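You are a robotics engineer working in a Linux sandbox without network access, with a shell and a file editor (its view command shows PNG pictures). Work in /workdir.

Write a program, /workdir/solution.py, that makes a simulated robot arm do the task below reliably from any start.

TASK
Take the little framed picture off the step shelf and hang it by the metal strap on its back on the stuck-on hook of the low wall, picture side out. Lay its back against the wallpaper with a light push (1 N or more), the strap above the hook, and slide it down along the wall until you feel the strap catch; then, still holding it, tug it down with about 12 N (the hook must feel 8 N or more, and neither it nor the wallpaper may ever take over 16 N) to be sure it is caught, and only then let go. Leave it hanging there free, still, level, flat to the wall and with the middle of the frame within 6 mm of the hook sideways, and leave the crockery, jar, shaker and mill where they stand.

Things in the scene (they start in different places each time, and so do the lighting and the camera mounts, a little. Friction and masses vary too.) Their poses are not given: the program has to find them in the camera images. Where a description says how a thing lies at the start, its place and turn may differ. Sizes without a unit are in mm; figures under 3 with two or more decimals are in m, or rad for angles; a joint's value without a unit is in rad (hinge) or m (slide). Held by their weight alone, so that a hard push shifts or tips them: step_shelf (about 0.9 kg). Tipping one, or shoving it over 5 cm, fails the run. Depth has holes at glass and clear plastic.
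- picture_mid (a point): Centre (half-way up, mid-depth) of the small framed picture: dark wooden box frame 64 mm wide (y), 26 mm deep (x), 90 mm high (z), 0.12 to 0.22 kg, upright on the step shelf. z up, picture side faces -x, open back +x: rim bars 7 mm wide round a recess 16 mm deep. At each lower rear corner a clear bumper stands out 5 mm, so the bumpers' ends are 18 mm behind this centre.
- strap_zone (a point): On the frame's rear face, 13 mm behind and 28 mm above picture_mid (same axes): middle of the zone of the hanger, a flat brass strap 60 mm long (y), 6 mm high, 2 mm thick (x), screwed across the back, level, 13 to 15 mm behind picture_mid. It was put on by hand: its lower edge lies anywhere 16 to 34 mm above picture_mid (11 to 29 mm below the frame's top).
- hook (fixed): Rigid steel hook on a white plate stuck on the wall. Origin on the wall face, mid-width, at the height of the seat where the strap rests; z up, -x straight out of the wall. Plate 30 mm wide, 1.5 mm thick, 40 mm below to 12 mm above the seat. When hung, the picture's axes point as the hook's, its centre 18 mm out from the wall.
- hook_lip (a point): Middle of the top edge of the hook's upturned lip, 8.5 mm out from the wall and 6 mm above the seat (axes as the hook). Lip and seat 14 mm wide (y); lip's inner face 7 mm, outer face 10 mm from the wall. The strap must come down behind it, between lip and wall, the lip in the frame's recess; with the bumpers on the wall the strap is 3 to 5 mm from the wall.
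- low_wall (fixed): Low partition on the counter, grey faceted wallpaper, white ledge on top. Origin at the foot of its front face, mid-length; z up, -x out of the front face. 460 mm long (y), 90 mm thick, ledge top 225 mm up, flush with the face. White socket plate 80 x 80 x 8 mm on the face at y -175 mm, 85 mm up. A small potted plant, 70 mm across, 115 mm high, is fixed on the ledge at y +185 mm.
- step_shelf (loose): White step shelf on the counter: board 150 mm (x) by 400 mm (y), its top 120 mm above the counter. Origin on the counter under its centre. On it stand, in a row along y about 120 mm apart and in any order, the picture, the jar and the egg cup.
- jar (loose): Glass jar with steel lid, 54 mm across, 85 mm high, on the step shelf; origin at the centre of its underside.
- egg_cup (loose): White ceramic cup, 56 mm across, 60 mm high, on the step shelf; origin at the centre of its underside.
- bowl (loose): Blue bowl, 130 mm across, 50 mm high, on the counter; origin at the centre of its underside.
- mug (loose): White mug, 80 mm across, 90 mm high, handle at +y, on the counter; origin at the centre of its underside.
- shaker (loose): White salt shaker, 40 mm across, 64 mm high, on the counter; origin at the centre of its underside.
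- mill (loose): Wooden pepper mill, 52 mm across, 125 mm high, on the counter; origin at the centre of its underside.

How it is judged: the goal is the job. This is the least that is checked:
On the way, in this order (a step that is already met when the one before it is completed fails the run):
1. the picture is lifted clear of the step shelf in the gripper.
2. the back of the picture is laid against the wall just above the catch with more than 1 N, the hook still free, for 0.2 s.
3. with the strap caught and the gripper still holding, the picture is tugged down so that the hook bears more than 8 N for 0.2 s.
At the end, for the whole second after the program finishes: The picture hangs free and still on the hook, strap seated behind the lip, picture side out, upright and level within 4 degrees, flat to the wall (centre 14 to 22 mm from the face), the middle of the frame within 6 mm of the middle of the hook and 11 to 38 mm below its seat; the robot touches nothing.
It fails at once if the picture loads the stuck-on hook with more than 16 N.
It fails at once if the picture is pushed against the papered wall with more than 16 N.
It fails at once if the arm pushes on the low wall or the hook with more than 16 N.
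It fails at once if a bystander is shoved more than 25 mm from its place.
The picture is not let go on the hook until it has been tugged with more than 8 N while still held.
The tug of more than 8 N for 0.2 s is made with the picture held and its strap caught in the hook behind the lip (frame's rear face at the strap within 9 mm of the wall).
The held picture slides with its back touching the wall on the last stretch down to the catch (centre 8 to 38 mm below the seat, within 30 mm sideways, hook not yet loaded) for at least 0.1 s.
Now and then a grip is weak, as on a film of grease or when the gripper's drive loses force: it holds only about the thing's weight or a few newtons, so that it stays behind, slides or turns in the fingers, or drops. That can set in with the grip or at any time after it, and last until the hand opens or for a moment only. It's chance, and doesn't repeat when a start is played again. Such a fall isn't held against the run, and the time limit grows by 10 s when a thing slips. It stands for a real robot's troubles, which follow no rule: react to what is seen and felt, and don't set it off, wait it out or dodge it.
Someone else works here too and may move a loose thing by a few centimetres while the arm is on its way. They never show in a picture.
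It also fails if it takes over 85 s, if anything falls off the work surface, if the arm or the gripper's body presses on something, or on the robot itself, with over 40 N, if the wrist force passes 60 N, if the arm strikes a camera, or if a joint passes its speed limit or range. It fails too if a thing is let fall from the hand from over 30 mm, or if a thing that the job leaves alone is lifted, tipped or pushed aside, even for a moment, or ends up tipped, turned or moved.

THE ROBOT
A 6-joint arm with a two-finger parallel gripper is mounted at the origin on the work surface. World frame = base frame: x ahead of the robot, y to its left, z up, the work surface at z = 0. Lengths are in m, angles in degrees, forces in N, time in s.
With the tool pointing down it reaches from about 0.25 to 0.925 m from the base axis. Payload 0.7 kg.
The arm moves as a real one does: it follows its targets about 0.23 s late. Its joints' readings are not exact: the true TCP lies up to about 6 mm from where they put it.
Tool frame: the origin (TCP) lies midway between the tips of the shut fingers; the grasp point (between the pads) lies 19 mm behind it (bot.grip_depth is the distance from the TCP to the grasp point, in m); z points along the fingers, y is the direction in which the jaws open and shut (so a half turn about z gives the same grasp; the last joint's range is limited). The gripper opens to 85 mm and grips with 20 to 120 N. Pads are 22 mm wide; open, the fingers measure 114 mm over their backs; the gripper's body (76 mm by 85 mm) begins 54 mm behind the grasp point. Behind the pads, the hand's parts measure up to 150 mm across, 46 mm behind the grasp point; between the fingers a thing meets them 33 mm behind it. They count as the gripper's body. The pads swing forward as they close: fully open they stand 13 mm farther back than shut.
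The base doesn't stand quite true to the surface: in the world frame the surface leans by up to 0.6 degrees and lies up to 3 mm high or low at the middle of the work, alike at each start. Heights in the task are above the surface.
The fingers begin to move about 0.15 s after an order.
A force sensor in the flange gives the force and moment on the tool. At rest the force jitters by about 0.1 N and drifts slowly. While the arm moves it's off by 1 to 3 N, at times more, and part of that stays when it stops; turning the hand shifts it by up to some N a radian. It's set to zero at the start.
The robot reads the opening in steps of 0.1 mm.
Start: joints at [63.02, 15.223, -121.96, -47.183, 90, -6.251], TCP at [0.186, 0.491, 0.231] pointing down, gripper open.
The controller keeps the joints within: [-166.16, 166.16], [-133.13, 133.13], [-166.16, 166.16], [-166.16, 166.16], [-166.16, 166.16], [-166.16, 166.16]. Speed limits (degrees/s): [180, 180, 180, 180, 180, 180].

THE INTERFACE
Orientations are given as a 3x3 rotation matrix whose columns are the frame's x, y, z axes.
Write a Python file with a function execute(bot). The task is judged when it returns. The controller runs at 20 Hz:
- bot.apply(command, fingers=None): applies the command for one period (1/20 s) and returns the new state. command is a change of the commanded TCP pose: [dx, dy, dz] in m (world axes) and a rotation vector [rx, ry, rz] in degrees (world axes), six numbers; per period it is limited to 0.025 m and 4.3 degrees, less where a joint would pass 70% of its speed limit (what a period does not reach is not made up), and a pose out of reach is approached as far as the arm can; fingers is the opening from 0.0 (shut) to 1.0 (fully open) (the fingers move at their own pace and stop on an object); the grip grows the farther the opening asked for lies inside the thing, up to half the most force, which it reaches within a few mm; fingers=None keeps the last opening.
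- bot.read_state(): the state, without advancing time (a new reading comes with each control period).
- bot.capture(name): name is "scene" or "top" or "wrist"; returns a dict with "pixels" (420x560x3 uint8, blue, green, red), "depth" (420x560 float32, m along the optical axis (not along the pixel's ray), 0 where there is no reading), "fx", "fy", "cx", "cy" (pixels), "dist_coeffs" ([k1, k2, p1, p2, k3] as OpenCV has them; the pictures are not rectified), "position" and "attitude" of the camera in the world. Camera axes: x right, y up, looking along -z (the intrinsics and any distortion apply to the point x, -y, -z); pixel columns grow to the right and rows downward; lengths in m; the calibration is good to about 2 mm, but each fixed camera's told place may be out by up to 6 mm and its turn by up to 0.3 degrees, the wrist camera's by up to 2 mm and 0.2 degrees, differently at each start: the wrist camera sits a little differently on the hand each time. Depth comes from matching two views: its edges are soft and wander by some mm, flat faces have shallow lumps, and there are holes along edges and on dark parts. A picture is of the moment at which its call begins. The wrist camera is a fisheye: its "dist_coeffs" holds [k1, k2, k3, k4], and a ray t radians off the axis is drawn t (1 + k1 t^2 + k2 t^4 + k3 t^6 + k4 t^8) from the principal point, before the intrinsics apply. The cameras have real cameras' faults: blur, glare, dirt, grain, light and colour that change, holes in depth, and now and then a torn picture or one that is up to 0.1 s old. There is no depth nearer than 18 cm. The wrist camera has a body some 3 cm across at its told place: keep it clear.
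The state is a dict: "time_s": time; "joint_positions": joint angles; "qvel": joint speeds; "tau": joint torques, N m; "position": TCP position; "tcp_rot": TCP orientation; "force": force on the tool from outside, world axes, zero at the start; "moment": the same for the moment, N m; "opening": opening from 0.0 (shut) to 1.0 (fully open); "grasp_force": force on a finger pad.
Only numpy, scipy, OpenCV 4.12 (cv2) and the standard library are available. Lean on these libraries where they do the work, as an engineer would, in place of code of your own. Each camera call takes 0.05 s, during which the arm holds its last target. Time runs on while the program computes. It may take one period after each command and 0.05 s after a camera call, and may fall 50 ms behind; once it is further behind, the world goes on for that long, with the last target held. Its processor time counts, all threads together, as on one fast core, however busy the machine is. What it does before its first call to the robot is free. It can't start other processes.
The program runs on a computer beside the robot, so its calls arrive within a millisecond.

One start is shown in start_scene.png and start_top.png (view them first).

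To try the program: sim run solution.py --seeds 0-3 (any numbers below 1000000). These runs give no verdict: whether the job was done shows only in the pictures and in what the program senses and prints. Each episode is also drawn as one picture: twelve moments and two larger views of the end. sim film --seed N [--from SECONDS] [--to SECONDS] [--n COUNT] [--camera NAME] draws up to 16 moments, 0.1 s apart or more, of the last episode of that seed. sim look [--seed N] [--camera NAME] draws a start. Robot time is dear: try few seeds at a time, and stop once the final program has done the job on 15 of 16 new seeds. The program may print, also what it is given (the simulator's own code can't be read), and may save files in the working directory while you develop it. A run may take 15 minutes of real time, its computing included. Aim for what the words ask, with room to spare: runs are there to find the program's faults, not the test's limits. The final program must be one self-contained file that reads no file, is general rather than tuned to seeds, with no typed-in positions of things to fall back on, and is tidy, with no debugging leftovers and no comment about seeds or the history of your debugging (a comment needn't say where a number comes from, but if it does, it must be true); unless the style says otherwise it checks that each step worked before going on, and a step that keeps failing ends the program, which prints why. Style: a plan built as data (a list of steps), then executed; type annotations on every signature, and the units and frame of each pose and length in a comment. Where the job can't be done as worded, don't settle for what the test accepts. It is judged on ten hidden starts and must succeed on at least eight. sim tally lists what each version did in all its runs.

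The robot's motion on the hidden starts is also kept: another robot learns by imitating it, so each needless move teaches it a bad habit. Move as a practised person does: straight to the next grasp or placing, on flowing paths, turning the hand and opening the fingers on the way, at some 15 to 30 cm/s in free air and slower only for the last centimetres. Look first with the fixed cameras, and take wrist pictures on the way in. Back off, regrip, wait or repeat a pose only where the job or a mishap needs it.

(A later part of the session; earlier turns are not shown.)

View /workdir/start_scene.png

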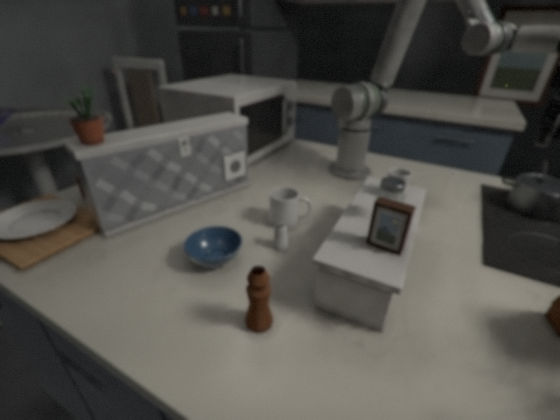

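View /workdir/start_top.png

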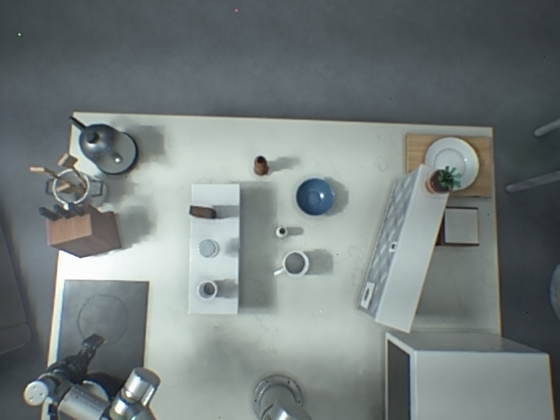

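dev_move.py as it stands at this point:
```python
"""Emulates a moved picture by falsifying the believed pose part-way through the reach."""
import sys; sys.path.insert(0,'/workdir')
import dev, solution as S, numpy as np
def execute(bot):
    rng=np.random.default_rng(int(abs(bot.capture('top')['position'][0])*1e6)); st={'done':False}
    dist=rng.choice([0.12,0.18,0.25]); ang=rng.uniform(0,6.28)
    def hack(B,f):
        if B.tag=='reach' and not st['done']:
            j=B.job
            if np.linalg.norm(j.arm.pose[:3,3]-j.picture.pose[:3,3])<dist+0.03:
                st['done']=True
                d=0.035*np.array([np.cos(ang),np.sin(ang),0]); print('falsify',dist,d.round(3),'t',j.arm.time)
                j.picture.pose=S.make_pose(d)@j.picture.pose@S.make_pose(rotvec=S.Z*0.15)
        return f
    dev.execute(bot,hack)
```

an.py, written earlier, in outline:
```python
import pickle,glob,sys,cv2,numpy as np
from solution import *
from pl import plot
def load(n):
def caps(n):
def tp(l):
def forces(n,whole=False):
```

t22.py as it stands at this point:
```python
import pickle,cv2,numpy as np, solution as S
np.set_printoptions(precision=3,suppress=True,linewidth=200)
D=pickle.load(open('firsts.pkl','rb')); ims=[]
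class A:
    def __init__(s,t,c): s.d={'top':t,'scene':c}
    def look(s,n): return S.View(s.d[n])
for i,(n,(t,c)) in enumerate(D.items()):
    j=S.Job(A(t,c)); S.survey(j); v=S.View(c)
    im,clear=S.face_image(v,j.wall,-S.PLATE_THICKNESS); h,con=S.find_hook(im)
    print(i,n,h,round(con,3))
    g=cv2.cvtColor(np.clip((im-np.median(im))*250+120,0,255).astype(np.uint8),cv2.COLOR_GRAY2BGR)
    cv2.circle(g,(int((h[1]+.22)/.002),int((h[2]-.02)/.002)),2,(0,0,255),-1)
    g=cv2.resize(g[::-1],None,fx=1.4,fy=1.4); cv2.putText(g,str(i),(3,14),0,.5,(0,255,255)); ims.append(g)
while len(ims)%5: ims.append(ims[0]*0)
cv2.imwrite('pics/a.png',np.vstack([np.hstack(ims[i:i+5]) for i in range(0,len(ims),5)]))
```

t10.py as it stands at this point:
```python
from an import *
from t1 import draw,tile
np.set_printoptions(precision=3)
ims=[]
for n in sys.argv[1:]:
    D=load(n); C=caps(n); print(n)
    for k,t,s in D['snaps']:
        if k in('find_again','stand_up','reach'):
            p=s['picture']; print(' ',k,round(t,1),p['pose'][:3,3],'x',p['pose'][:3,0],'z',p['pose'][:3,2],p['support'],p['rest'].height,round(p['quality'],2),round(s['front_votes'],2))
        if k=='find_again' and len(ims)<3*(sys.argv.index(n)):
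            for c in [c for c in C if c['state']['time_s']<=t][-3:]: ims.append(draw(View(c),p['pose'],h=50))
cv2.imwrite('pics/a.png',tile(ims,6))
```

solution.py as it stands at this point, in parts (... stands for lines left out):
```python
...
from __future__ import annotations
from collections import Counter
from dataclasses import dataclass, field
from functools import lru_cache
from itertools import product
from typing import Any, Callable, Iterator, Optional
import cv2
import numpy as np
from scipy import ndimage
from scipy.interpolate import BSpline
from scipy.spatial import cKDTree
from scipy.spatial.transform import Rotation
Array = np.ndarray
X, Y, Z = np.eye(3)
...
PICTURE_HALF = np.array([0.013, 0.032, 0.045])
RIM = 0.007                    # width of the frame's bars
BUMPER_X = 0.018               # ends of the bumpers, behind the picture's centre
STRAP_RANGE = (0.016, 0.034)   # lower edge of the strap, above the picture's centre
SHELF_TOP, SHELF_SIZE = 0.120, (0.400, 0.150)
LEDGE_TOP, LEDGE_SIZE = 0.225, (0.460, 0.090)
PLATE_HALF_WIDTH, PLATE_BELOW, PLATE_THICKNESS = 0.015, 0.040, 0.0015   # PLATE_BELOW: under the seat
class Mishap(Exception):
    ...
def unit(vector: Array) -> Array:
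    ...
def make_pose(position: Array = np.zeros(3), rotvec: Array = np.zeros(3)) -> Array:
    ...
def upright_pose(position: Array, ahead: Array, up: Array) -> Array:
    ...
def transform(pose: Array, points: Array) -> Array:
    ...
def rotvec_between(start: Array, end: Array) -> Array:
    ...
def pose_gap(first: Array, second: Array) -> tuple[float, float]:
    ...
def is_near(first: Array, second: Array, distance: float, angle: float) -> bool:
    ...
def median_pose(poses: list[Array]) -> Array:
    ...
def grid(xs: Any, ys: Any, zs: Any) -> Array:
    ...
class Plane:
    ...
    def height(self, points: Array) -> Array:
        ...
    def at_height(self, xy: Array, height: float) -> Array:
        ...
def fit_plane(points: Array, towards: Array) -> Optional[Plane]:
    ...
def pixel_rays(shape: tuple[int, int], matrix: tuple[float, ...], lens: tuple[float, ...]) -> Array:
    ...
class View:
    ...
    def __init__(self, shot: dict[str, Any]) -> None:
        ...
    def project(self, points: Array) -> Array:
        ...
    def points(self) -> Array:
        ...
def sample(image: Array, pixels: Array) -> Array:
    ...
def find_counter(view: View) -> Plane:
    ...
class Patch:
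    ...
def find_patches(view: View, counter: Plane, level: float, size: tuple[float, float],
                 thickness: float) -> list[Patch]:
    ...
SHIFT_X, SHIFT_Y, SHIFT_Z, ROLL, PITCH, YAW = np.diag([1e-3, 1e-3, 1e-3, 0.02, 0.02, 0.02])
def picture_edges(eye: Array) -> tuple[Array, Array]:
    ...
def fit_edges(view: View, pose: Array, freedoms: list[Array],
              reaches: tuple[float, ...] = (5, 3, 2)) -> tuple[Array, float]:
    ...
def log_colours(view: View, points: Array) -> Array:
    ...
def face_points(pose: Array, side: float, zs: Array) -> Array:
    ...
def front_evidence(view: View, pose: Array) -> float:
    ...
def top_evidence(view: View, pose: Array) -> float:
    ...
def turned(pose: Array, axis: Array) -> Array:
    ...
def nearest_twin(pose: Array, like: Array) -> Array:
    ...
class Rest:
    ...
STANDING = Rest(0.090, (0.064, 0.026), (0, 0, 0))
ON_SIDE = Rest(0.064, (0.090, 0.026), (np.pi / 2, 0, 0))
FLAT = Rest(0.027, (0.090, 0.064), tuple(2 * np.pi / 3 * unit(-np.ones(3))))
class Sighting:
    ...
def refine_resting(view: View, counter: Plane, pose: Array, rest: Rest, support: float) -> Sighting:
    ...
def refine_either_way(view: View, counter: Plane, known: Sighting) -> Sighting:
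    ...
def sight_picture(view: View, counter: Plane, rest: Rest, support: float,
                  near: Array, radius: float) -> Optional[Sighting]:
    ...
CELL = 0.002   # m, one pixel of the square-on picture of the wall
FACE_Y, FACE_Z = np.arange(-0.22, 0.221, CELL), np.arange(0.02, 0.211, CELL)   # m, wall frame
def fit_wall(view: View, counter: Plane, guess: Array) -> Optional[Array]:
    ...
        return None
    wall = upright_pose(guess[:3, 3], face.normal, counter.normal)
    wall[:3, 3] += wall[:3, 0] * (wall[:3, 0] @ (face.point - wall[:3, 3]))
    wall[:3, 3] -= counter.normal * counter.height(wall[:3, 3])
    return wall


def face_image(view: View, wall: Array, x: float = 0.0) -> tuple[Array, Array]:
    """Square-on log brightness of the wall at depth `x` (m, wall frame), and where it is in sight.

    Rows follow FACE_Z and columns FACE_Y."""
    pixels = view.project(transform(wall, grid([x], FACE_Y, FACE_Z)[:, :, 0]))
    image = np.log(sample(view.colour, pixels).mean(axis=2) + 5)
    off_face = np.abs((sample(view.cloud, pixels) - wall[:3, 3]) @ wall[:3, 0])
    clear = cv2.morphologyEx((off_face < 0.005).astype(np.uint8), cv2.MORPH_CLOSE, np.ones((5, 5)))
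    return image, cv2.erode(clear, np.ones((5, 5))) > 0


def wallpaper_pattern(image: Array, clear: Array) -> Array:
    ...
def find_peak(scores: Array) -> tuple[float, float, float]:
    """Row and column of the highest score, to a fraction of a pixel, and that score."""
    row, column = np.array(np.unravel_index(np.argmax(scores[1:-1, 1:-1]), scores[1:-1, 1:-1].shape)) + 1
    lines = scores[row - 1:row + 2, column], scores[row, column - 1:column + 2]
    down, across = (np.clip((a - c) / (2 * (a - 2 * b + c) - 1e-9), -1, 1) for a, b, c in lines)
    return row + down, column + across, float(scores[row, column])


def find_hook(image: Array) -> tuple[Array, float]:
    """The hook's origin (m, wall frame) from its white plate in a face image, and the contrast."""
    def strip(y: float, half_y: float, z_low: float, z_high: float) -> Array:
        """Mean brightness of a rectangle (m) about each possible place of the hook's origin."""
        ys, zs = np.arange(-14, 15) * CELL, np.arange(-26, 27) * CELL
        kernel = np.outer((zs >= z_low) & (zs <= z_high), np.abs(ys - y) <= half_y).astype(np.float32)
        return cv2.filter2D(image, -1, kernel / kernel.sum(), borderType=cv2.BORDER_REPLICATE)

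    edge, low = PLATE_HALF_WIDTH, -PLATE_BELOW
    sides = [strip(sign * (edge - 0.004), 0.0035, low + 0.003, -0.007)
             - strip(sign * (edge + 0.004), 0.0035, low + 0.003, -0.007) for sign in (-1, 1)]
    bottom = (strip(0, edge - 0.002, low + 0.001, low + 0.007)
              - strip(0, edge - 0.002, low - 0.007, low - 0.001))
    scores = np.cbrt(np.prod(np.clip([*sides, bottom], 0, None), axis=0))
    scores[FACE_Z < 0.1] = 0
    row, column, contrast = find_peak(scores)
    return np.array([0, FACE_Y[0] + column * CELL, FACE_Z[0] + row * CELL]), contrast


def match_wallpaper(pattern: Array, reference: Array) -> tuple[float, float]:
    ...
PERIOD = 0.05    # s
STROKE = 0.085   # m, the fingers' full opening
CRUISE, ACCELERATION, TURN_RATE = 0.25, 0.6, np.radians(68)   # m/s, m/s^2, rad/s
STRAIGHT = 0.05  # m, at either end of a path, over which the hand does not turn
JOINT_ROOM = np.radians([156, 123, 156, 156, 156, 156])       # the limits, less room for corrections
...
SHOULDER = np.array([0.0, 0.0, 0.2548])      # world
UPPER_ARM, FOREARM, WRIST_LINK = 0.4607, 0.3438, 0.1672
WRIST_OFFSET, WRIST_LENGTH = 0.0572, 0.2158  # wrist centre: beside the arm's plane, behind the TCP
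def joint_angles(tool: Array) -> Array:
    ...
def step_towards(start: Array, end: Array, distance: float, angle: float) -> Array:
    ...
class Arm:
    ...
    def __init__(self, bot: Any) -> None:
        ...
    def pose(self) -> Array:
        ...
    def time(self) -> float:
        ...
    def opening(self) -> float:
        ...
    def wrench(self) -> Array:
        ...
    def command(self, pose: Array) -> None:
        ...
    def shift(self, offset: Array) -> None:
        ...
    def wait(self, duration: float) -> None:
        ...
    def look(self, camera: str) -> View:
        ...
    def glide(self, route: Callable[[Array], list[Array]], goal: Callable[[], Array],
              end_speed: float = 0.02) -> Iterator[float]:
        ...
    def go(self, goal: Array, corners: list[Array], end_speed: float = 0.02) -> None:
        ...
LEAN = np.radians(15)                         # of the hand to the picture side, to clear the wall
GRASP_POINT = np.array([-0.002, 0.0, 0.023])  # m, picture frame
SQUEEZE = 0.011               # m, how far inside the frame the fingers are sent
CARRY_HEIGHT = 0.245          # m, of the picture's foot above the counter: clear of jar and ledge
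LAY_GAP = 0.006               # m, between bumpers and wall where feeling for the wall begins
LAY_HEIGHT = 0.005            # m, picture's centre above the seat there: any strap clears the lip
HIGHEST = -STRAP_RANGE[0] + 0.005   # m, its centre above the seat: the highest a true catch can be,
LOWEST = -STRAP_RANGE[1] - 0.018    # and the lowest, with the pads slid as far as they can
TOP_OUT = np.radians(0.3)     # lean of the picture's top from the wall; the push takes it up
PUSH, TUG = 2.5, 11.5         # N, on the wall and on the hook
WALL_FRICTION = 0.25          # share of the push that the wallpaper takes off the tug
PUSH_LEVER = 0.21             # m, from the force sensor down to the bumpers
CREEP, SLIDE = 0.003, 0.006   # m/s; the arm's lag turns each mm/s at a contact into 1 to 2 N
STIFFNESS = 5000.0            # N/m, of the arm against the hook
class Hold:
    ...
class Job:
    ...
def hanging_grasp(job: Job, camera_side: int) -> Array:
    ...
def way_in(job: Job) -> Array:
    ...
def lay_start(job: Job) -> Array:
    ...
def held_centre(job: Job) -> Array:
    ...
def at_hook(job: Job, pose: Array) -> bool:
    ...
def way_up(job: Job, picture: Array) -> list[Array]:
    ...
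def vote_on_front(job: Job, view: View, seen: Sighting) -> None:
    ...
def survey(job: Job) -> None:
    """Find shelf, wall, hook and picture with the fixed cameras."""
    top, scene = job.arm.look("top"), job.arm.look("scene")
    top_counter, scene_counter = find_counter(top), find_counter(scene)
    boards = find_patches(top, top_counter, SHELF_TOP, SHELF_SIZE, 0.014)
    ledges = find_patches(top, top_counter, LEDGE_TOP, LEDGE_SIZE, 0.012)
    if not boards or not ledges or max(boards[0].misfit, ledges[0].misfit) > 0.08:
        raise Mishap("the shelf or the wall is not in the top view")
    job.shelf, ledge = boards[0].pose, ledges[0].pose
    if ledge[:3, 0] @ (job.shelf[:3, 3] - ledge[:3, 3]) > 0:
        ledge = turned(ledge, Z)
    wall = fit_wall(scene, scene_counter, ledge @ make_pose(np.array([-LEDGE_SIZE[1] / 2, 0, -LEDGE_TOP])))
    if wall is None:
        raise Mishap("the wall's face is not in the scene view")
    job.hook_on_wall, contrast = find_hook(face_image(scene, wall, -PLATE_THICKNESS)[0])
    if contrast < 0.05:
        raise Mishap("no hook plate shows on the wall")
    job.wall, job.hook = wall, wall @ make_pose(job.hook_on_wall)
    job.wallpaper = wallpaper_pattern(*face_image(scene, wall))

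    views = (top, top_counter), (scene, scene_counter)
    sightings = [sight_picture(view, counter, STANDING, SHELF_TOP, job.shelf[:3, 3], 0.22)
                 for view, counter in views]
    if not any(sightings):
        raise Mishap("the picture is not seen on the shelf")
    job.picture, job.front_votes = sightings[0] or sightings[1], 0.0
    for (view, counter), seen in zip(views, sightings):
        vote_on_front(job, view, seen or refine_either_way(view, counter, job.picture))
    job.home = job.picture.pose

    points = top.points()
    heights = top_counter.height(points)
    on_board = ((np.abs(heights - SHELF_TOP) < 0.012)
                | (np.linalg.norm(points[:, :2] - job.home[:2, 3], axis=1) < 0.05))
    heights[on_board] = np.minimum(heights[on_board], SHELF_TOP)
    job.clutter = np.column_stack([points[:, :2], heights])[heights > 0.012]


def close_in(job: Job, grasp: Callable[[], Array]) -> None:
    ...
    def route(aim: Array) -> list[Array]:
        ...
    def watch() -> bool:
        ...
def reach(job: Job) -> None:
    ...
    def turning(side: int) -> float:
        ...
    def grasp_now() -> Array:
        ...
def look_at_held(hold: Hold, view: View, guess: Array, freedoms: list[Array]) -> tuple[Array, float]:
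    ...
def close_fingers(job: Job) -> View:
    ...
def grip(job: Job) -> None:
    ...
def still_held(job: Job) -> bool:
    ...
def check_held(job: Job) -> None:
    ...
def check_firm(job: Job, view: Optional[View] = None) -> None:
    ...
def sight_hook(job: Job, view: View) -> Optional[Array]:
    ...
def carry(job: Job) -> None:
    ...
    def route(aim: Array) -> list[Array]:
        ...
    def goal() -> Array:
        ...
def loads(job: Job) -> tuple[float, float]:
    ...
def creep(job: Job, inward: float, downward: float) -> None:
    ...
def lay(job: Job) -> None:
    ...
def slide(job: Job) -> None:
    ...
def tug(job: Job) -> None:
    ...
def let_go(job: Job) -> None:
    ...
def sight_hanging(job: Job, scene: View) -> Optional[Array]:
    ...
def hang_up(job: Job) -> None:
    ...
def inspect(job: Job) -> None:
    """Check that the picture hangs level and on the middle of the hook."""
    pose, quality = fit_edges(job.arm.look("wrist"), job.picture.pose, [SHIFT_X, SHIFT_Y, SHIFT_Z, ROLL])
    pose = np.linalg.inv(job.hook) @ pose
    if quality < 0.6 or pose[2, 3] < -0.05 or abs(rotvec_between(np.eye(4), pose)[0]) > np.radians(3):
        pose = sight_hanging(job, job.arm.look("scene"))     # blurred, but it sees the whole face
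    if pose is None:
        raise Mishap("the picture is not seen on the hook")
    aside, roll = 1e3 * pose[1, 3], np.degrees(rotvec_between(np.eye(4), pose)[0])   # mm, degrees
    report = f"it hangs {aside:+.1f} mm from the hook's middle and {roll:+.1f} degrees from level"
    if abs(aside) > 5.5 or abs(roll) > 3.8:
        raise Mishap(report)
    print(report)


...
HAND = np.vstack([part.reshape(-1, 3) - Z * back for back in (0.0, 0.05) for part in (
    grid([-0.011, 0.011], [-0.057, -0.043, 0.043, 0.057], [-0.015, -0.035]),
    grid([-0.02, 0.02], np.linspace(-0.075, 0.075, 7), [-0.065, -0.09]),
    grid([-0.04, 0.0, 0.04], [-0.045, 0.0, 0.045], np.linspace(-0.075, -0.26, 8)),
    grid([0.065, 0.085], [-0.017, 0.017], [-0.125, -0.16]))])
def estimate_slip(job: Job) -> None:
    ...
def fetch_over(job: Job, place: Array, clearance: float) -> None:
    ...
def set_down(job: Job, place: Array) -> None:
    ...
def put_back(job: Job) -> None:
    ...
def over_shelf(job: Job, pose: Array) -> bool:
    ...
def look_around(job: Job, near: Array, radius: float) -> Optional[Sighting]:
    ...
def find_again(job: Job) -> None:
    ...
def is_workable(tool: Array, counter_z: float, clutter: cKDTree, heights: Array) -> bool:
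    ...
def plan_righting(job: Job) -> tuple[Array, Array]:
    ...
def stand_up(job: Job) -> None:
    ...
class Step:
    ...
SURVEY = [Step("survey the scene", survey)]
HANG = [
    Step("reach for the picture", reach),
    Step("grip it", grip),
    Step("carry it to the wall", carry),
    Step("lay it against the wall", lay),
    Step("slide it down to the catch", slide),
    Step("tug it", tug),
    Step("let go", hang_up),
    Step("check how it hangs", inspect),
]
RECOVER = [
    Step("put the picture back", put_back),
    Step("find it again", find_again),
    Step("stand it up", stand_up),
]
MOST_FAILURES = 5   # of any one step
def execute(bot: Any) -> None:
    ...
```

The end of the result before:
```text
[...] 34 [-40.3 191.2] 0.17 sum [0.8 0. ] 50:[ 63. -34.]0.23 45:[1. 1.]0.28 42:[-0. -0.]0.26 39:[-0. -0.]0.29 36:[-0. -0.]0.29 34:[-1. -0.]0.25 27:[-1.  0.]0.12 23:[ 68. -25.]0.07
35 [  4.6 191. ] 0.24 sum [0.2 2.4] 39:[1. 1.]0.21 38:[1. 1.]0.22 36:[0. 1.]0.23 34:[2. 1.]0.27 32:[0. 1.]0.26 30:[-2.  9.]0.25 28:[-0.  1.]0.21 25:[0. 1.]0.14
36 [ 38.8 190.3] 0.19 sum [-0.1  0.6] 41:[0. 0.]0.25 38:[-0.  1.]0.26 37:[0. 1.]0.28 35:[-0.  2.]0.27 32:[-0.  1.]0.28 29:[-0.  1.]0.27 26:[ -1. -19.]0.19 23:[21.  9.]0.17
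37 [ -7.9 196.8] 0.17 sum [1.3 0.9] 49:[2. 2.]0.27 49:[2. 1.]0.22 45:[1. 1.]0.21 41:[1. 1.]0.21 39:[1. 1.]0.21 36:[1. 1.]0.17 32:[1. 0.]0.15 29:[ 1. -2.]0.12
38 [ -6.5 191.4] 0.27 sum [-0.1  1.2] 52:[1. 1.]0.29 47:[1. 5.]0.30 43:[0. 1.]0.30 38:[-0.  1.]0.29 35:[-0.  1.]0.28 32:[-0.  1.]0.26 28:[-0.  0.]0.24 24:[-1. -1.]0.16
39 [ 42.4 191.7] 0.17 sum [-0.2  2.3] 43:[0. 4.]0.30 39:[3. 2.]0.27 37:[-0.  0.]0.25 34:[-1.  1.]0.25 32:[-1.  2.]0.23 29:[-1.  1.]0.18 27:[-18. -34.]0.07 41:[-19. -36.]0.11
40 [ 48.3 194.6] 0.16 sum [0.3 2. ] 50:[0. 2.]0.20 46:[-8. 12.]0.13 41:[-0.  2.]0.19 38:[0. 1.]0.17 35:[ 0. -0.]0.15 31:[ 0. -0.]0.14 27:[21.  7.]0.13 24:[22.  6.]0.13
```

```bash
cd /workdir && cat > tidy2.py <<'EOF'
s=open('solution.py').read()
def rep(a,b):
    global s
    assert s.count(a)==1,(s.count(a),a)
    s=s.replace(a,b)
rep('''def face_image(view: View, wall: Array, x: float = 0.0) -> tuple[Array, Array]:
    """Square-on log brightness of the wall at depth `x` (m, wall frame), and where it is in sight.

    Rows follow FACE_Z and columns FACE_Y."""
    pixels = view.project(transform(wall, grid([x], FACE_Y, FACE_Z)[:, :, 0]))
''','''def face_image(view: View, wall: Array) -> tuple[Array, Array]:
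    """Square-on log brightness of the wall (pose, world), and where it is in sight.

    Rows follow FACE_Z and columns FACE_Y."""
    pixels = view.project(transform(wall, grid([0.0], FACE_Y, FACE_Z)[:, :, 0]))
''')
rep('''def find_hook(image: Array) -> tuple[Array, float]:
    """The hook's origin (m, wall frame) from its white plate in a face image, and the contrast."""
''','''def whiteness(view: View, wall: Array) -> Array:
    """Face image in which white things stand out: they are lighter than the wallpaper, and less blue."""
    colours = log_colours(view, transform(wall, grid([-PLATE_THICKNESS], FACE_Y, FACE_Z)))
    image = colours.mean(axis=1) + 4 * (colours[:, 2] - colours[:, 0])
    return (image - np.median(image)).reshape(len(FACE_Z), len(FACE_Y))


def find_hook(views: list[View], wall: Array) -> tuple[Array, float]:
    """The hook's origin (m, wall frame) from its white plate in views of the wall, and the contrast."""
    image = np.median([whiteness(view, wall) for view in views], axis=0)

''')
rep('''    scores[FACE_Z < 0.1] = 0
''','''    scores *= np.outer(FACE_Z > 0.16, np.abs(FACE_Y) < 0.12)    # clear of the socket and the wall's ends
''')
rep('''    job.hook_on_wall, contrast = find_hook(face_image(scene, wall, -PLATE_THICKNESS)[0])
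    if contrast < 0.05:''','''    job.hook_on_wall, contrast = find_hook([scene, job.arm.look("scene"), job.arm.look("scene")], wall)
    if contrast < 0.07:''')
open('solution.py','w').write(s)
EOF
python3 tidy2.py; sed -i 's/im,clear=S.face_image(v,j.wall,-S.PLATE_THICKNESS); h,con=S.find_hook(im)/im,clear=S.face_image(v,j.wall); h,con=S.find_hook([v],j.wall)/' t22.py; python3 t22.py | awk '{printf "%s | ", $0} NR%3==0{print ""}'; echo; sim run dev_move.py --seeds 40; sim run dev_move.py --seeds 43-44;  python3 an.py s -3
```

```text
0 22539_682247 [ 0.    -0.003  0.191] 0.195 | 1 22539_428242 [0.    0.006 0.196] 0.254 | 2 22542_610140 [0.    0.033 0.194] 0.191 | 
3 22543_541406 [0.    0.013 0.189] 0.196 | 4 22678_545355 [ 0.    -0.001  0.19 ] 0.26 | 5 22678_814095 [0.    0.018 0.193] 0.215 | 
6 22679_417154 [0.    0.027 0.185] 0.198 | 7 22682_453119 [ 0.    -0.01   0.195] 0.235 | 8 22721_806166 [ 0.    -0.032  0.194] 0.26 | 
9 22723_741327 [ 0.    -0.003  0.19 ] 0.259 | 10 22724_541238 [0.    0.031 0.197] 0.181 | 11 22727_507163 [0.    0.05  0.185] 0.205 | 
12 23005_511284 [ 0.    -0.032  0.193] 0.303 | 13 23006_748241 [0.    0.008 0.194] 0.209 | 14 23007_621330 [ 0.    -0.021  0.194] 0.231 | 
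15 23007_788213 [0.    0.031 0.192] 0.217 | 16 23131_532030 [ 0.    -0.037  0.196] 0.199 | 17 23136_816363 [0.    0.007 0.189] 0.226 | 
18 23291_642071 [0.    0.007 0.192] 0.273 | 19 23303_761413 [ 0.    -0.038  0.186] 0.216 | 20 23316_754407 [0.    0.043 0.19 ] 0.118 | 
21 23338_767164 [0.    0.015 0.196] 0.202 | 22 23576_480123 [0.    0.038 0.196] 0.152 | 23 23579_661275 [0.    0.03  0.189] 0.22 | 
24 23580_656442 [0.    0.014 0.196] 0.209 | 25 23657_513093 [ 0.    -0.026  0.198] 0.209 | 26 23773_803370 [0.    0.017 0.193] 0.267 | 
27 23810_532413 [0.    0.024 0.187] 0.199 | 28 23883_755176 [ 0.    -0.011  0.196] 0.234 | 29 23944_794081 [ 0.    -0.037  0.19 ] 0.209 | 
30 24050_739191 [ 0.    -0.01   0.194] 0.253 | 31 24051_685217 [0.    0.047 0.198] 0.198 | 32 24053_555365 [ 0.    -0.047  0.186] 0.198 | 
33 24089_546334 [0.    0.029 0.197] 0.212 | 34 24094_704150 [ 0.    -0.04   0.191] 0.167 | 35 24098_718367 [0.    0.005 0.191] 0.24 | 
36 24115_586070 [0.    0.039 0.19 ] 0.186 | 37 24129_527382 [ 0.    -0.008  0.197] 0.169 | 38 24346_434150 [ 0.    -0.007  0.191] 0.27 | 
39 24467_590276 [0.    0.042 0.192] 0.166 | 40 24571_545414 [0.    0.048 0.195] 0.156 | 
seed 40: ran (18.05 s)
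  peaks (forces smoothed over 0.04 s; joint_speed as a share of its limit): {'wrist_N': 13.6, 'joint_speed': 0.3}
  printed:
    falsify 0.25 [ 0.006 -0.034  0.   ] t 2.25
    it hangs +1.8 mm from the hook's middle and +1.2 degrees from level
    RUN 24778_590276 survey 0.2 | reach 3.7 | grip 0.5 | carry 2.6 | lay 2.3 | slide 4.5 | tug 1.4 | hang_up 1.4 | inspect 0.1
seed 40 drawn, picture: /workdir/pics/film_54_40.png
1 run
seed 43: ran (19.29 s, 0.19 s of it while the program computed)
  peaks (forces smoothed over 0.04 s; joint_speed as a share of its limit): {'wrist_N': 14.74, 'joint_speed': 0.32}
  printed:
    falsify 0.12 [0.002 0.035 0.   ] t 2.2167
    could not carry it to the wall at 4.1 s: the grip has gone slack
    it hangs +0.5 mm from the hook's middle and +1.1 degrees from level
    RUN 24833_785115 survey 0.3 | reach 3.0 | grip 0.4 | carry 0.4 | put_back 0.4 | find_again 0.6 | stand_up 0.0 | reach 1.0 | grip 0.5 | carry 3.2 | lay 2.4 | slide 3.2 | tug 1.2 | hang_up 1.3 | inspect 0.1
seed 44: ran (18.05 s)
  peaks (forces smoothed over 0.04 s; joint_speed as a share of its limit): {'wrist_N': 15.54, 'joint_speed': 0.33}
  printed:
    falsify 0.25 [-0.022  0.027  0.   ] t 1.75
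    it hangs +0.7 mm from the hook's middle and +1.1 degrees from level
    RUN 24820_725225 survey 0.2 | reach 3.2 | grip 0.4 | carry 3.1 | lay 2.2 | slide 4.2 | tug 1.8 | hang_up 1.4 | inspect 0.1
seed 43 drawn, picture: /workdir/pics/film_56_43.png
seed 44 drawn, picture: /workdir/pics/film_56_44.png
2 run
24778_590276 side 1 touch [-0.6  0.   1.8] end [ -0.4   0.9 -24.1] push 2.0..4.6 fric 1.0 tug max [ 6.7 -2.9 12.4] lat min -4.8 end [ 6.6 -4.5 12. ] look [-0.3  0.  -0.4] [0.  0.5 0. ]
24820_725225 side 1 touch [-0.9  0.2  1.9] end [ -0.6   0.9 -22.4] push 1.7..4.0 fric 1.0 tug max [ 9.2 -3.2 13.8] lat min -5.9 end [ 9.  -5.7 13.6] look [0.1 0.  0.2] [-0.   0.4 -0. ]
24833_785115 side 1 touch [-0.4  0.1  1.6] end [ -0.    0.9 -16.5] push 1.9..4.3 fric 1.1 tug max [ 9.1 -2.9 12.7] lat min -4.7 end [ 8.9 -4.4 12.5] look [-0.3 -0.   0.6] [ 0.   0.5 -0. ]
```

```bash
cd /workdir && cat > t27.py <<'EOF'
import sys,numpy as np
from an import load
np.set_printoptions(precision=1,suppress=True,linewidth=250)
for n in sys.argv[1:]:
    L=load(n)['log']; print(n)
    for i,l in enumerate(L):
        if l['tag']=='grip' and L[i-1]['tag']!='grip':
            W=L[i+3:i+26]; print(' t %.1f'%l['time_s'],np.array([w['grasp_force'] for w in W])); print('       ',np.array([w['opening']*85 for w in W]))
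EOF
python3 t27.py 24833_785115 24571_545414 24467_590276
```

```text
24833_785115
 t 3.3 [ 0.   0.   0.  66.8 66.4 66.4 66.4 11.3  6.2  5.9  5.2  4.1  3.1  4.9  0.   0.   0.   0.   0.   0.   0.   0.   0. ]
        [79.4 72.8 65.9 63.  63.  63.  63.  63.5 63.7 63.7 63.7 63.7 63.7 63.5 60.3 53.8 53.  53.  53.  53.  53.  53.  58.8]
 t 6.1 [ 0.   0.   0.  66.6 66.3 66.4 66.4 66.4 66.4 65.9 66.  66.  66.  66.  66.  66.  66.  66.  66.  66.  66.  66.  66. ]
        [79.4 72.8 65.9 63.  63.  63.  63.  63.  63.  63.  63.  63.  63.  63.  63.  63.  63.  63.  63.  63.  63.  63.  63. ]
24571_545414
 t 3.1 [ 0.   0.   0.  67.7 66.9 66.9 49.  12.9 10.3 10.   8.8  7.1  5.3  8.   9.8  0.1  0.   0.   0.   0.   0.   0.   0. ]
        [79.4 72.8 65.9 63.  63.  63.  63.2 63.5 63.5 63.5 63.5 63.5 63.5 63.4 62.9 57.3 53.2 53.  53.  53.  53.  58.8 65.9]
 t 7.3 [ 0.   0.   0.  67.3 66.7 66.7 66.7 66.6 66.9 66.3 66.3 66.3 66.3 66.3 66.3 66.3 66.3 66.3 66.3 66.3 66.3 66.3 66.3]
        [79.4 72.8 65.9 63.  63.  63.  63.  63.  63.  63.  63.  63.  63.  63.  63.  63.  63.  63.  63.  63.  63.  63.  63. ]
 t 16.7 [ 0.   0.   0.  67.6 66.9 66.8 66.8 15.4  5.2  5.   4.5  3.5  2.7  3.6  0.   0.   0.   0.   0.   0.   0.   0.   0. ]
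        [79.4 72.8 65.9 63.  63.  63.  63.  63.5 63.7 63.7 63.7 63.7 63.7 63.5 60.8 54.  53.  53.  53.  53.  53.  53.  58.8]
 t 19.5 [ 0.   0.   0.1 67.5 66.8 66.8 66.8 66.7 67.  66.4 66.4 66.4 66.4 66.4 66.4 66.4 66.4 66.4 66.4 66.4 66.4 66.4 66.4]
        [79.4 72.8 65.9 63.  63.  63.  63.  63.  63.  63.  63.  63.  63.  63.  63.  63.  63.  63.  63.  63.  63.  63.  63. ]
24467_590276
 t 4.0 [ 0.   0.   0.  67.4 66.5 66.4 66.4 66.4 66.7 66.2 66.2 66.2 66.2 66.2 66.2 66.2 66.2 66.2 66.2 66.2 66.2 66.2 66.2]
        [79.4 72.8 65.9 63.1 63.1 63.1 63.1 63.1 63.1 63.1 63.1 63.1 63.1 63.1 63.1 63.1 63.1 63.1 63.1 63.1 63.1 63.1 63.1]
 t 15.1 [ 0.   0.   1.4 67.7 66.5 66.4 65.9 21.7 12.1 11.9 10.9  8.6  6.3  7.4  0.   0.   0.   0.   0.   0.   0.   0.   0. ]
        [79.4 72.8 65.9 63.1 63.1 63.1 63.1 63.5 63.5 63.5 63.5 63.5 63.5 63.4 61.3 54.2 53.  53.  53.  53.  53.  53.  58.8]
 t 17.8 [ 0.   0.   0.  67.7 66.5 66.5 66.5 16.3  9.   8.8  8.   6.4  4.7  5.7  0.   0.   0.   0.   0.   0.   0.   0.   0. ]
        [79.4 72.8 65.9 63.1 63.  63.  63.  63.5 63.7 63.7 63.7 63.7 63.7 63.5 61.5 54.4 53.  53.  53.  53.  53.  53.  58.8]
 t 20.5 [ 0.   0.   0.  67.7 66.5 66.5 66.5 66.5 66.7 66.3 66.2 66.2 66.2 66.2 66.2 66.2 66.2 66.2 66.2 66.2 66.2 66.2 66.2]
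        [79.4 72.8 65.9 63.1 63.  63.  63.  63.  63.  63.  63.  63.  63.  63.  63.  63.  63.  63.  63.  63.  63.  63.  63. ]
 t 31.9 [ 0.   0.   1.5 67.7 66.5 66.5 66.5 66.4 66.7 66.2 66.2 66.2 66.2 66.2 66.2 66.2 66.2 66.2 66.2 66.2 66.2 66.2 66.2]
        [79.4 72.8 65.9 63.1 63.1 63.1 63.1 63.1 63.1 63.1 63.1 63.1 63.1 63.1 63.1 63.1 63.1 63.1 63.1 63.1 63.1 63.1 63.1]
 t 43.4 [ 0.   0.   1.3 67.6 66.4 66.4 66.4 66.4 66.6 66.2 66.1 66.1 66.1 66.1 66.1 66.1 66.1 66.1 66.1 66.1 66.1 66.1 66.1]
        [79.4 72.8 65.9 63.1 63.1 63.1 63.1 63.1 63.1 63.1 63.1 63.1 63.1 63.1 63.1 63.1 63.1 63.1 63.1 63.1 63.1 63.1 63.1]
 t 54.9 [ 0.   0.   0.3 67.8 66.6 66.5 66.5 66.5 66.8 66.3 66.3 66.2 66.2 66.2 66.2 66.2 66.2 66.3 66.2 66.3 66.3 66.3 66.3]
        [79.4 72.8 65.9 63.1 63.1 63.1 63.1 63.1 63.1 63.1 63.1 63.1 63.1 63.1 63.1 63.1 63.1 63.1 63.1 63.1 63.1 63.1 63.1]
```

```bash
cd /workdir && python3 - <<'EOF'
s=open('solution.py').read()
def rep(a,b):
    global s
    assert s.count(a)==1,(s.count(a),a)
    s=s.replace(a,b)
rep('''    pose = np.linalg.inv(job.hook) @ pose
    if quality < 0.6 or pose[2, 3] < -0.05 or abs(rotvec_between(np.eye(4), pose)[0]) > np.radians(3):
        pose = sight_hanging(job, job.arm.look("scene"))     # blurred, but it sees the whole face
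''','''    pose, most_aside = np.linalg.inv(job.hook) @ pose, 5.5     # hook frame; mm
    if quality < 0.6 or pose[2, 3] < -0.05 or abs(rotvec_between(np.eye(4), pose)[0]) > np.radians(3):
        pose = sight_hanging(job, job.arm.look("scene"))
        most_aside += 2.0     # this camera sees the whole face, but blurred and from the side
''')
rep("if abs(aside) > 5.5 or","if abs(aside) > most_aside or")
open('solution.py','w').write(s)
EOF
awk 'length>110' solution.py; sim run solution.py --seeds 100-103
```

```text
seed 100: ran (18.9 s)
  peaks (forces smoothed over 0.04 s; joint_speed as a share of its limit): {'wrist_N': 11.88, 'joint_speed': 0.28}
  printed:
    it hangs +0.0 mm from the hook's middle and -0.3 degrees from level
seed 101: ran (19.7 s)
  peaks (forces smoothed over 0.04 s; joint_speed as a share of its limit): {'wrist_N': 14.06, 'joint_speed': 0.27}
  printed:
    it hangs +0.6 mm from the hook's middle and -0.2 degrees from level
seed 102: ran (17.75 s)
  peaks (forces smoothed over 0.04 s; joint_speed as a share of its limit): {'wrist_N': 15.75, 'joint_speed': 0.41}
  printed:
    it hangs +1.0 mm from the hook's middle and +0.2 degrees from level
seed 103: ran (17.85 s)
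  peaks (forces smoothed over 0.04 s; joint_speed as a share of its limit): {'wrist_N': 12.54, 'joint_speed': 0.46}
  printed:
    it hangs +0.1 mm from the hook's middle and -0.1 degrees from level
seed 100 drawn, picture: /workdir/pics/film_60_100.png
seed 101 drawn, picture: /workdir/pics/film_60_101.png
seed 102 drawn, picture: /workdir/pics/film_60_102.png
seed 103 drawn, picture: /workdir/pics/film_60_103.png
4 run
```

View /workdir/pics/film_60_102.png

```bash
cd /workdir && sim run solution.py --seeds 104-109
```

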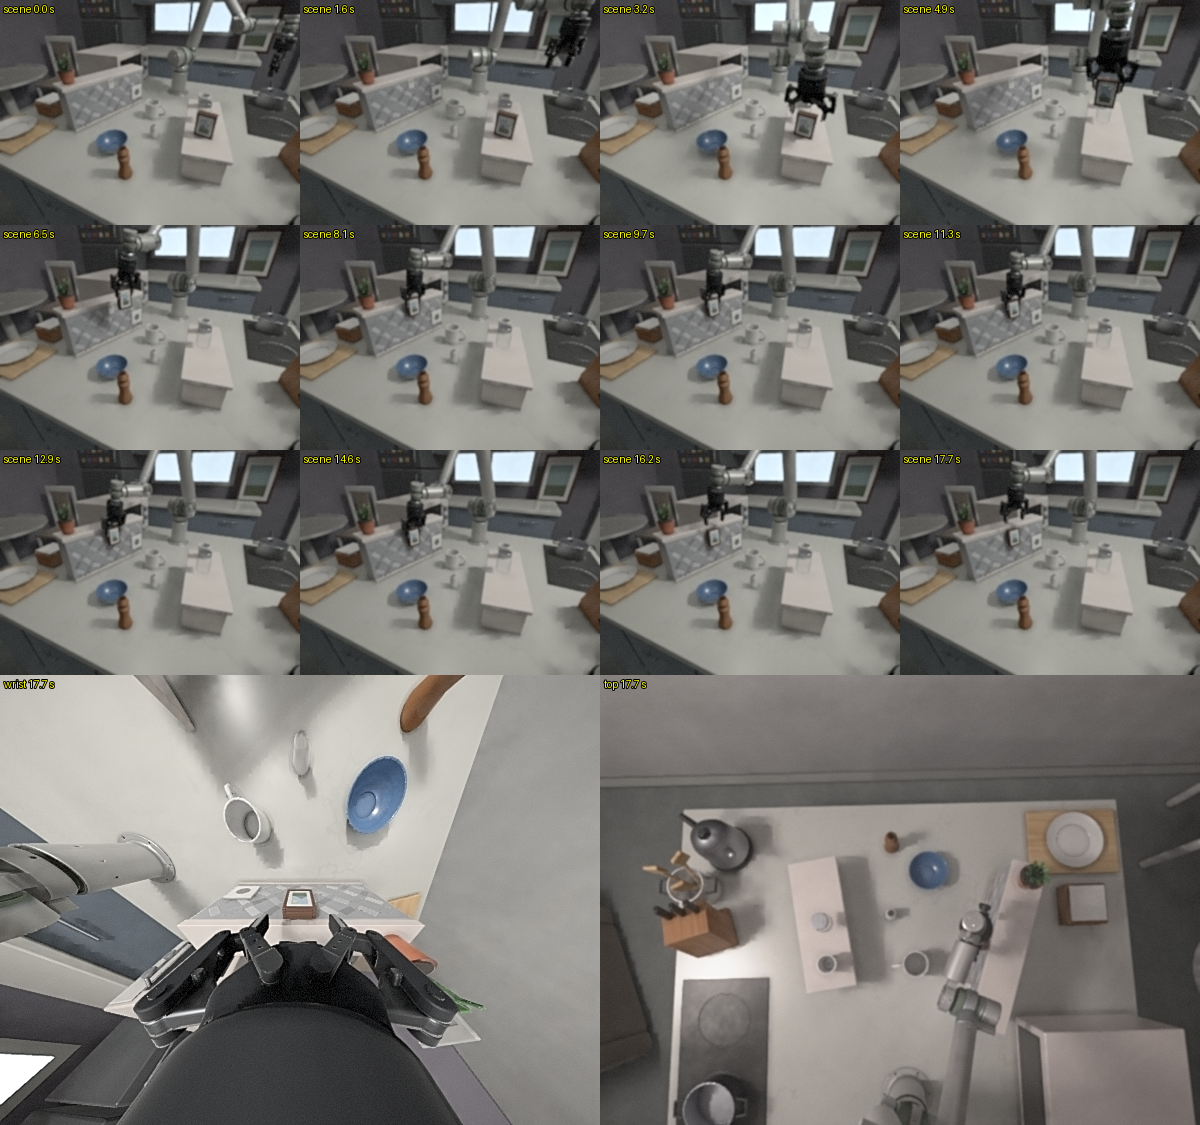

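```text
seed 104: ran (17.75 s)
  peaks (forces smoothed over 0.04 s; joint_speed as a share of its limit): {'wrist_N': 13.29, 'joint_speed': 0.26}
  printed:
    it hangs +0.6 mm from the hook's middle and +1.2 degrees from level
seed 105: ran (18.05 s)
  peaks (forces smoothed over 0.04 s; joint_speed as a share of its limit): {'wrist_N': 15.3, 'joint_speed': 0.33}
  printed:
    it hangs +1.5 mm from the hook's middle and +0.9 degrees from level
seed 106: ran (17.95 s)
  peaks (forces smoothed over 0.04 s; joint_speed as a share of its limit): {'wrist_N': 13.6, 'joint_speed': 0.21}
  printed:
    it hangs -0.1 mm from the hook's middle and +0.4 degrees from level
seed 107: ran (19.2 s)
  peaks (forces smoothed over 0.04 s; joint_speed as a share of its limit): {'wrist_N': 16.3, 'joint_speed': 0.36}
  printed:
    it hangs +1.8 mm from the hook's middle and +0.9 degrees from level
seed 108: ran (18.1 s)
  peaks (forces smoothed over 0.04 s; joint_speed as a share of its limit): {'wrist_N': 12.29, 'joint_speed': 0.45}
  printed:
    it hangs +0.4 mm from the hook's middle and -0.0 degrees from level
seed 109: ran (17.25 s)
  peaks (forces smoothed over 0.04 s; joint_speed as a share of its limit): {'wrist_N': 13.71, 'joint_speed': 0.44}
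  printed:
    it hangs +0.6 mm from the hook's middle and -0.0 degrees from level
seed 104 drawn, picture: /workdir/pics/film_66_104.png
seed 105 drawn, picture: /workdir/pics/film_66_105.png
seed 106 drawn, picture: /workdir/pics/film_66_106.png
seed 107 drawn, picture: /workdir/pics/film_66_107.png
seed 108 drawn, picture: /workdir/pics/film_66_108.png
seed 109 drawn, picture: /workdir/pics/film_66_109.png
6 run
```

```bash
cd /workdir && cat > t28.py <<'EOF'
import sys,glob,os,numpy as np
from an import load,tp
import solution as S
np.set_printoptions(precision=1,suppress=True,linewidth=250)
for f in sorted(glob.glob('runs/*.log'),key=os.path.getmtime)[-15:]:
    n=f[5:-4]; D=load(n); S_={t:s for t,_,s in D['snaps']}
    if 'tug' not in S_: continue
    s=S_['tug']; H=s['hook']; R=H[:3,:3]; L=[l for l in D['log'] if l['tag']=='tug'][-6:]
    F=(np.mean([l['force'] for l in L],0)-s['tare'][:3])@R; M=(np.mean([l['moment'] for l in L],0)-s['tare'][3:])@R
    T=np.linalg.inv(H)@tp(L[-1]); sens=T[:3,3]-.166*T[:3,2]; c=(T@s['held'])[:3,3]
    rb=np.array([0,0,c[2]-.041])-sens; rs=np.array([-.004,0,0])-sens
    # My = rz*Fx - rx*Fz ; Fx=-(Nb+Ns)
    A=np.array([[-1,-1],[-rb[2],-rs[2]]]); b=np.array([F[0],M[1]+rs[0]*F[2]])
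    Nb,Ns=np.linalg.solve(A,b)
    # Mx = ry*Fz - rz*Fy
    Yb,Ys=np.linalg.solve(np.array([[1,1],[-rb[2],-rs[2]]]),[F[1],M[0]-rs[1]*F[2]])
    print(n,'F',F,'|F| %.1f'%np.linalg.norm(F),'bumper normal %.1f strap normal %.1f  lateral bumper %.1f strap %.1f'%(Nb,Ns,Yb,Ys),' hook<= %.1f'%np.linalg.norm([Ns,Ys,F[2]]))
EOF
python3 t28.py
```

```bash
cd /workdir && sim run solution.py --seeds 110-115
```

```text
23944_794081 F [-6.2 -6.3 11.7] |F| 14.6 bumper normal 10.2 strap normal -4.0  lateral bumper -3.4 strap -2.8  hook<= 12.7
24050_739191 F [-7.1 -4.7 11.7] |F| 14.5 bumper normal 9.1 strap normal -2.0  lateral bumper -4.7 strap -0.0  hook<= 11.8
24051_685217 F [-7.  -4.9 11.7] |F| 14.5 bumper normal 7.7 strap normal -0.7  lateral bumper -3.3 strap -1.6  hook<= 11.8
24053_555365 F [-9.  -5.9 12.3] |F| 16.4 bumper normal 10.7 strap normal -1.7  lateral bumper -4.7 strap -1.2  hook<= 12.5
24089_546334 F [-7.8 -4.5 12.3] |F| 15.2 bumper normal 11.2 strap normal -3.4  lateral bumper -3.4 strap -1.1  hook<= 12.8
24094_704150 F [-9.4 -5.8 12.5] |F| 16.6 bumper normal 11.8 strap normal -2.4  lateral bumper -3.5 strap -2.3  hook<= 12.9
24098_718367 F [-6.5 -4.2 11.7] |F| 14.0 bumper normal 9.8 strap normal -3.2  lateral bumper -3.5 strap -0.7  hook<= 12.1
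24115_586070 F [-8.6 -5.3 12.1] |F| 15.7 bumper normal 11.3 strap normal -2.7  lateral bumper -3.3 strap -2.0  hook<= 12.5
24129_527382 F [-9.3 -4.9 12.6] |F| 16.4 bumper normal 12.1 strap normal -2.8  lateral bumper -3.7 strap -1.2  hook<= 13.0
24346_434150 F [-9.4 -5.9 12.3] |F| 16.6 bumper normal 13.0 strap normal -3.6  lateral bumper -4.5 strap -1.5  hook<= 12.9
24571_545414 F [-7.6 -4.3 11.8] |F| 14.7 bumper normal 8.8 strap normal -1.1  lateral bumper -2.8 strap -1.5  hook<= 12.0
24778_590276 F [-6.6 -4.5 12. ] |F| 14.4 bumper normal 10.6 strap normal -4.1  lateral bumper -3.1 strap -1.4  hook<= 12.7
24820_725225 F [-9.  -5.7 13.7] |F| 17.3 bumper normal 10.5 strap normal -1.5  lateral bumper -5.3 strap -0.4  hook<= 13.8
24833_785115 F [-8.9 -4.4 12.5] |F| 16.0 bumper normal 14.0 strap normal -5.1  lateral bumper -2.7 strap -1.8  hook<= 13.6
```

```text
seed 110: ran (15.4 s, 0.05 s of it while the program computed)
  peaks (forces smoothed over 0.04 s; joint_speed as a share of its limit): {'wrist_N': 13.11, 'joint_speed': 0.35}
  printed:
    it hangs +1.6 mm from the hook's middle and +1.2 degrees from level
seed 111: ran (19.35 s)
  peaks (forces smoothed over 0.04 s; joint_speed as a share of its limit): {'wrist_N': 16.33, 'joint_speed': 0.47}
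  printed:
    it hangs -0.7 mm from the hook's middle and -0.2 degrees from level
seed 112: ran (15.75 s)
  peaks (forces smoothed over 0.04 s; joint_speed as a share of its limit): {'wrist_N': 14.13, 'joint_speed': 0.23}
  printed:
    it hangs -0.1 mm from the hook's middle and -0.1 degrees from level
seed 113: ran (17.75 s)
  peaks (forces smoothed over 0.04 s; joint_speed as a share of its limit): {'wrist_N': 14.6, 'joint_speed': 0.31}
  printed:
    it hangs +1.0 mm from the hook's middle and +0.5 degrees from level
seed 114: ran (17.5 s)
  peaks (forces smoothed over 0.04 s; joint_speed as a share of its limit): {'wrist_N': 14.34, 'joint_speed': 0.33}
  printed:
    it hangs +2.0 mm from the hook's middle and +1.8 degrees from level
seed 115: ran (16.6 s)
  peaks (forces smoothed over 0.04 s; joint_speed as a share of its limit): {'wrist_N': 15.64, 'joint_speed': 0.22}
  printed:
    it hangs -0.6 mm from the hook's middle and +0.3 degrees from level
seed 110 drawn, picture: /workdir/pics/film_72_110.png
seed 111 drawn, picture: /workdir/pics/film_72_111.png
seed 112 drawn, picture: /workdir/pics/film_72_112.png
seed 113 drawn, picture: /workdir/pics/film_72_113.png
seed 114 drawn, picture: /workdir/pics/film_72_114.png
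seed 115 drawn, picture: /workdir/pics/film_72_115.png
6 run
```

```bash
cd /workdir && python3 - <<'EOF'
import cv2,glob,numpy as np
ims=[]
for s in range(100,116):
    im=cv2.imread(sorted(glob.glob(f'pics/film_*_{s}.png'))[-1])
    a=cv2.resize(im[470:640,920:1160],(360,255),interpolation=cv2.INTER_CUBIC); cv2.putText(a,str(s),(4,16),0,.6,(0,255,255),2); ims.append(a)
cv2.imwrite('pics/a.png',np.vstack([np.hstack(ims[i:i+4]) for i in range(0,16,4)]))
EOF
sim tally | tail -7; grep -n -i -E "seed|debug|open\(|TODO" solution.py; wc -l solution.py
```

View /workdir/pics/a.png

```text
version 5, dev_pull.py: 8 runs, on seeds 4-11; peak wrist force 17 N, highest fall 0 mm, largest shift of a thing to be left alone 0 mm
version 6, dev.py: 4 runs, on seeds 12-15; peak wrist force 18 N, highest fall 0 mm, largest shift of a thing to be left alone 0 mm
version 7, dev_fault.py: 12 runs, on seeds 14-25; peak wrist force 74 N, highest fall 208 mm, largest shift of a thing to be left alone 25 mm
version 8, dev_fault.py: 5 runs, on seeds 26-29,42; peak wrist force 14 N, highest fall 87 mm, largest shift of a thing to be left alone 0 mm
version 9, dev.py: 8 runs, on seeds 30-37; peak wrist force 16 N, highest fall 3 mm, largest shift of a thing to be left alone 0 mm
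version 10, dev_move.py: 5 runs, on seeds 40-41,43-44; peak wrist force 16 N, highest fall 0 mm, largest shift of a thing to be left alone 0 mm
version 11, solution.py as it stands: 16 runs, on seeds 100-115; peak wrist force 16 N, highest fall 0 mm, largest shift of a thing to be left alone 0 mm
1296 solution.py
```

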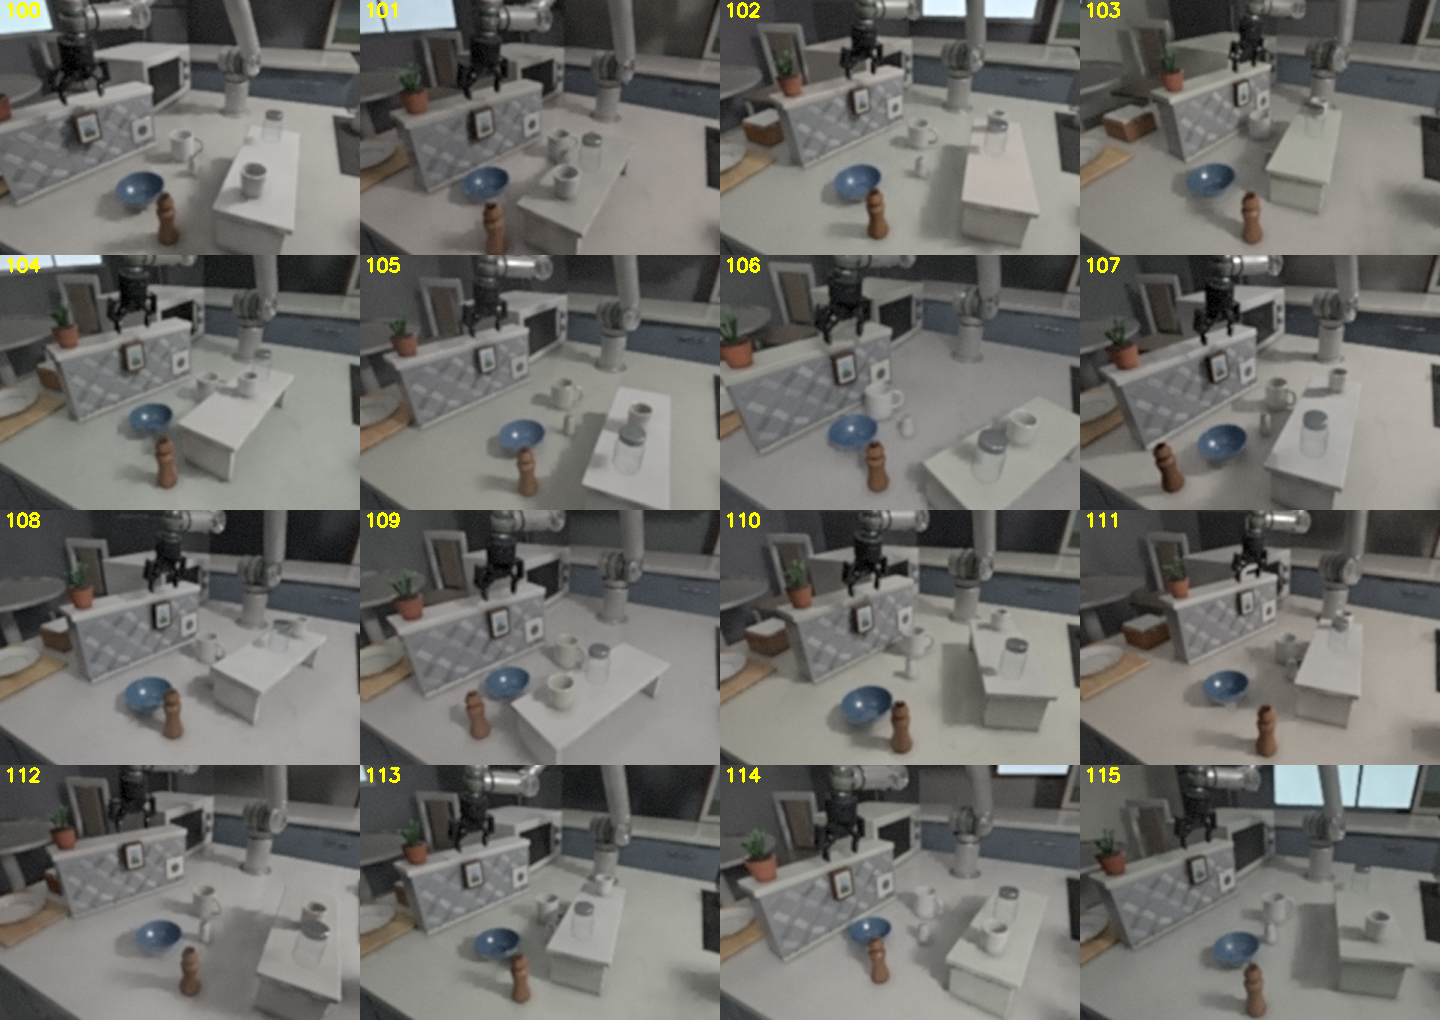

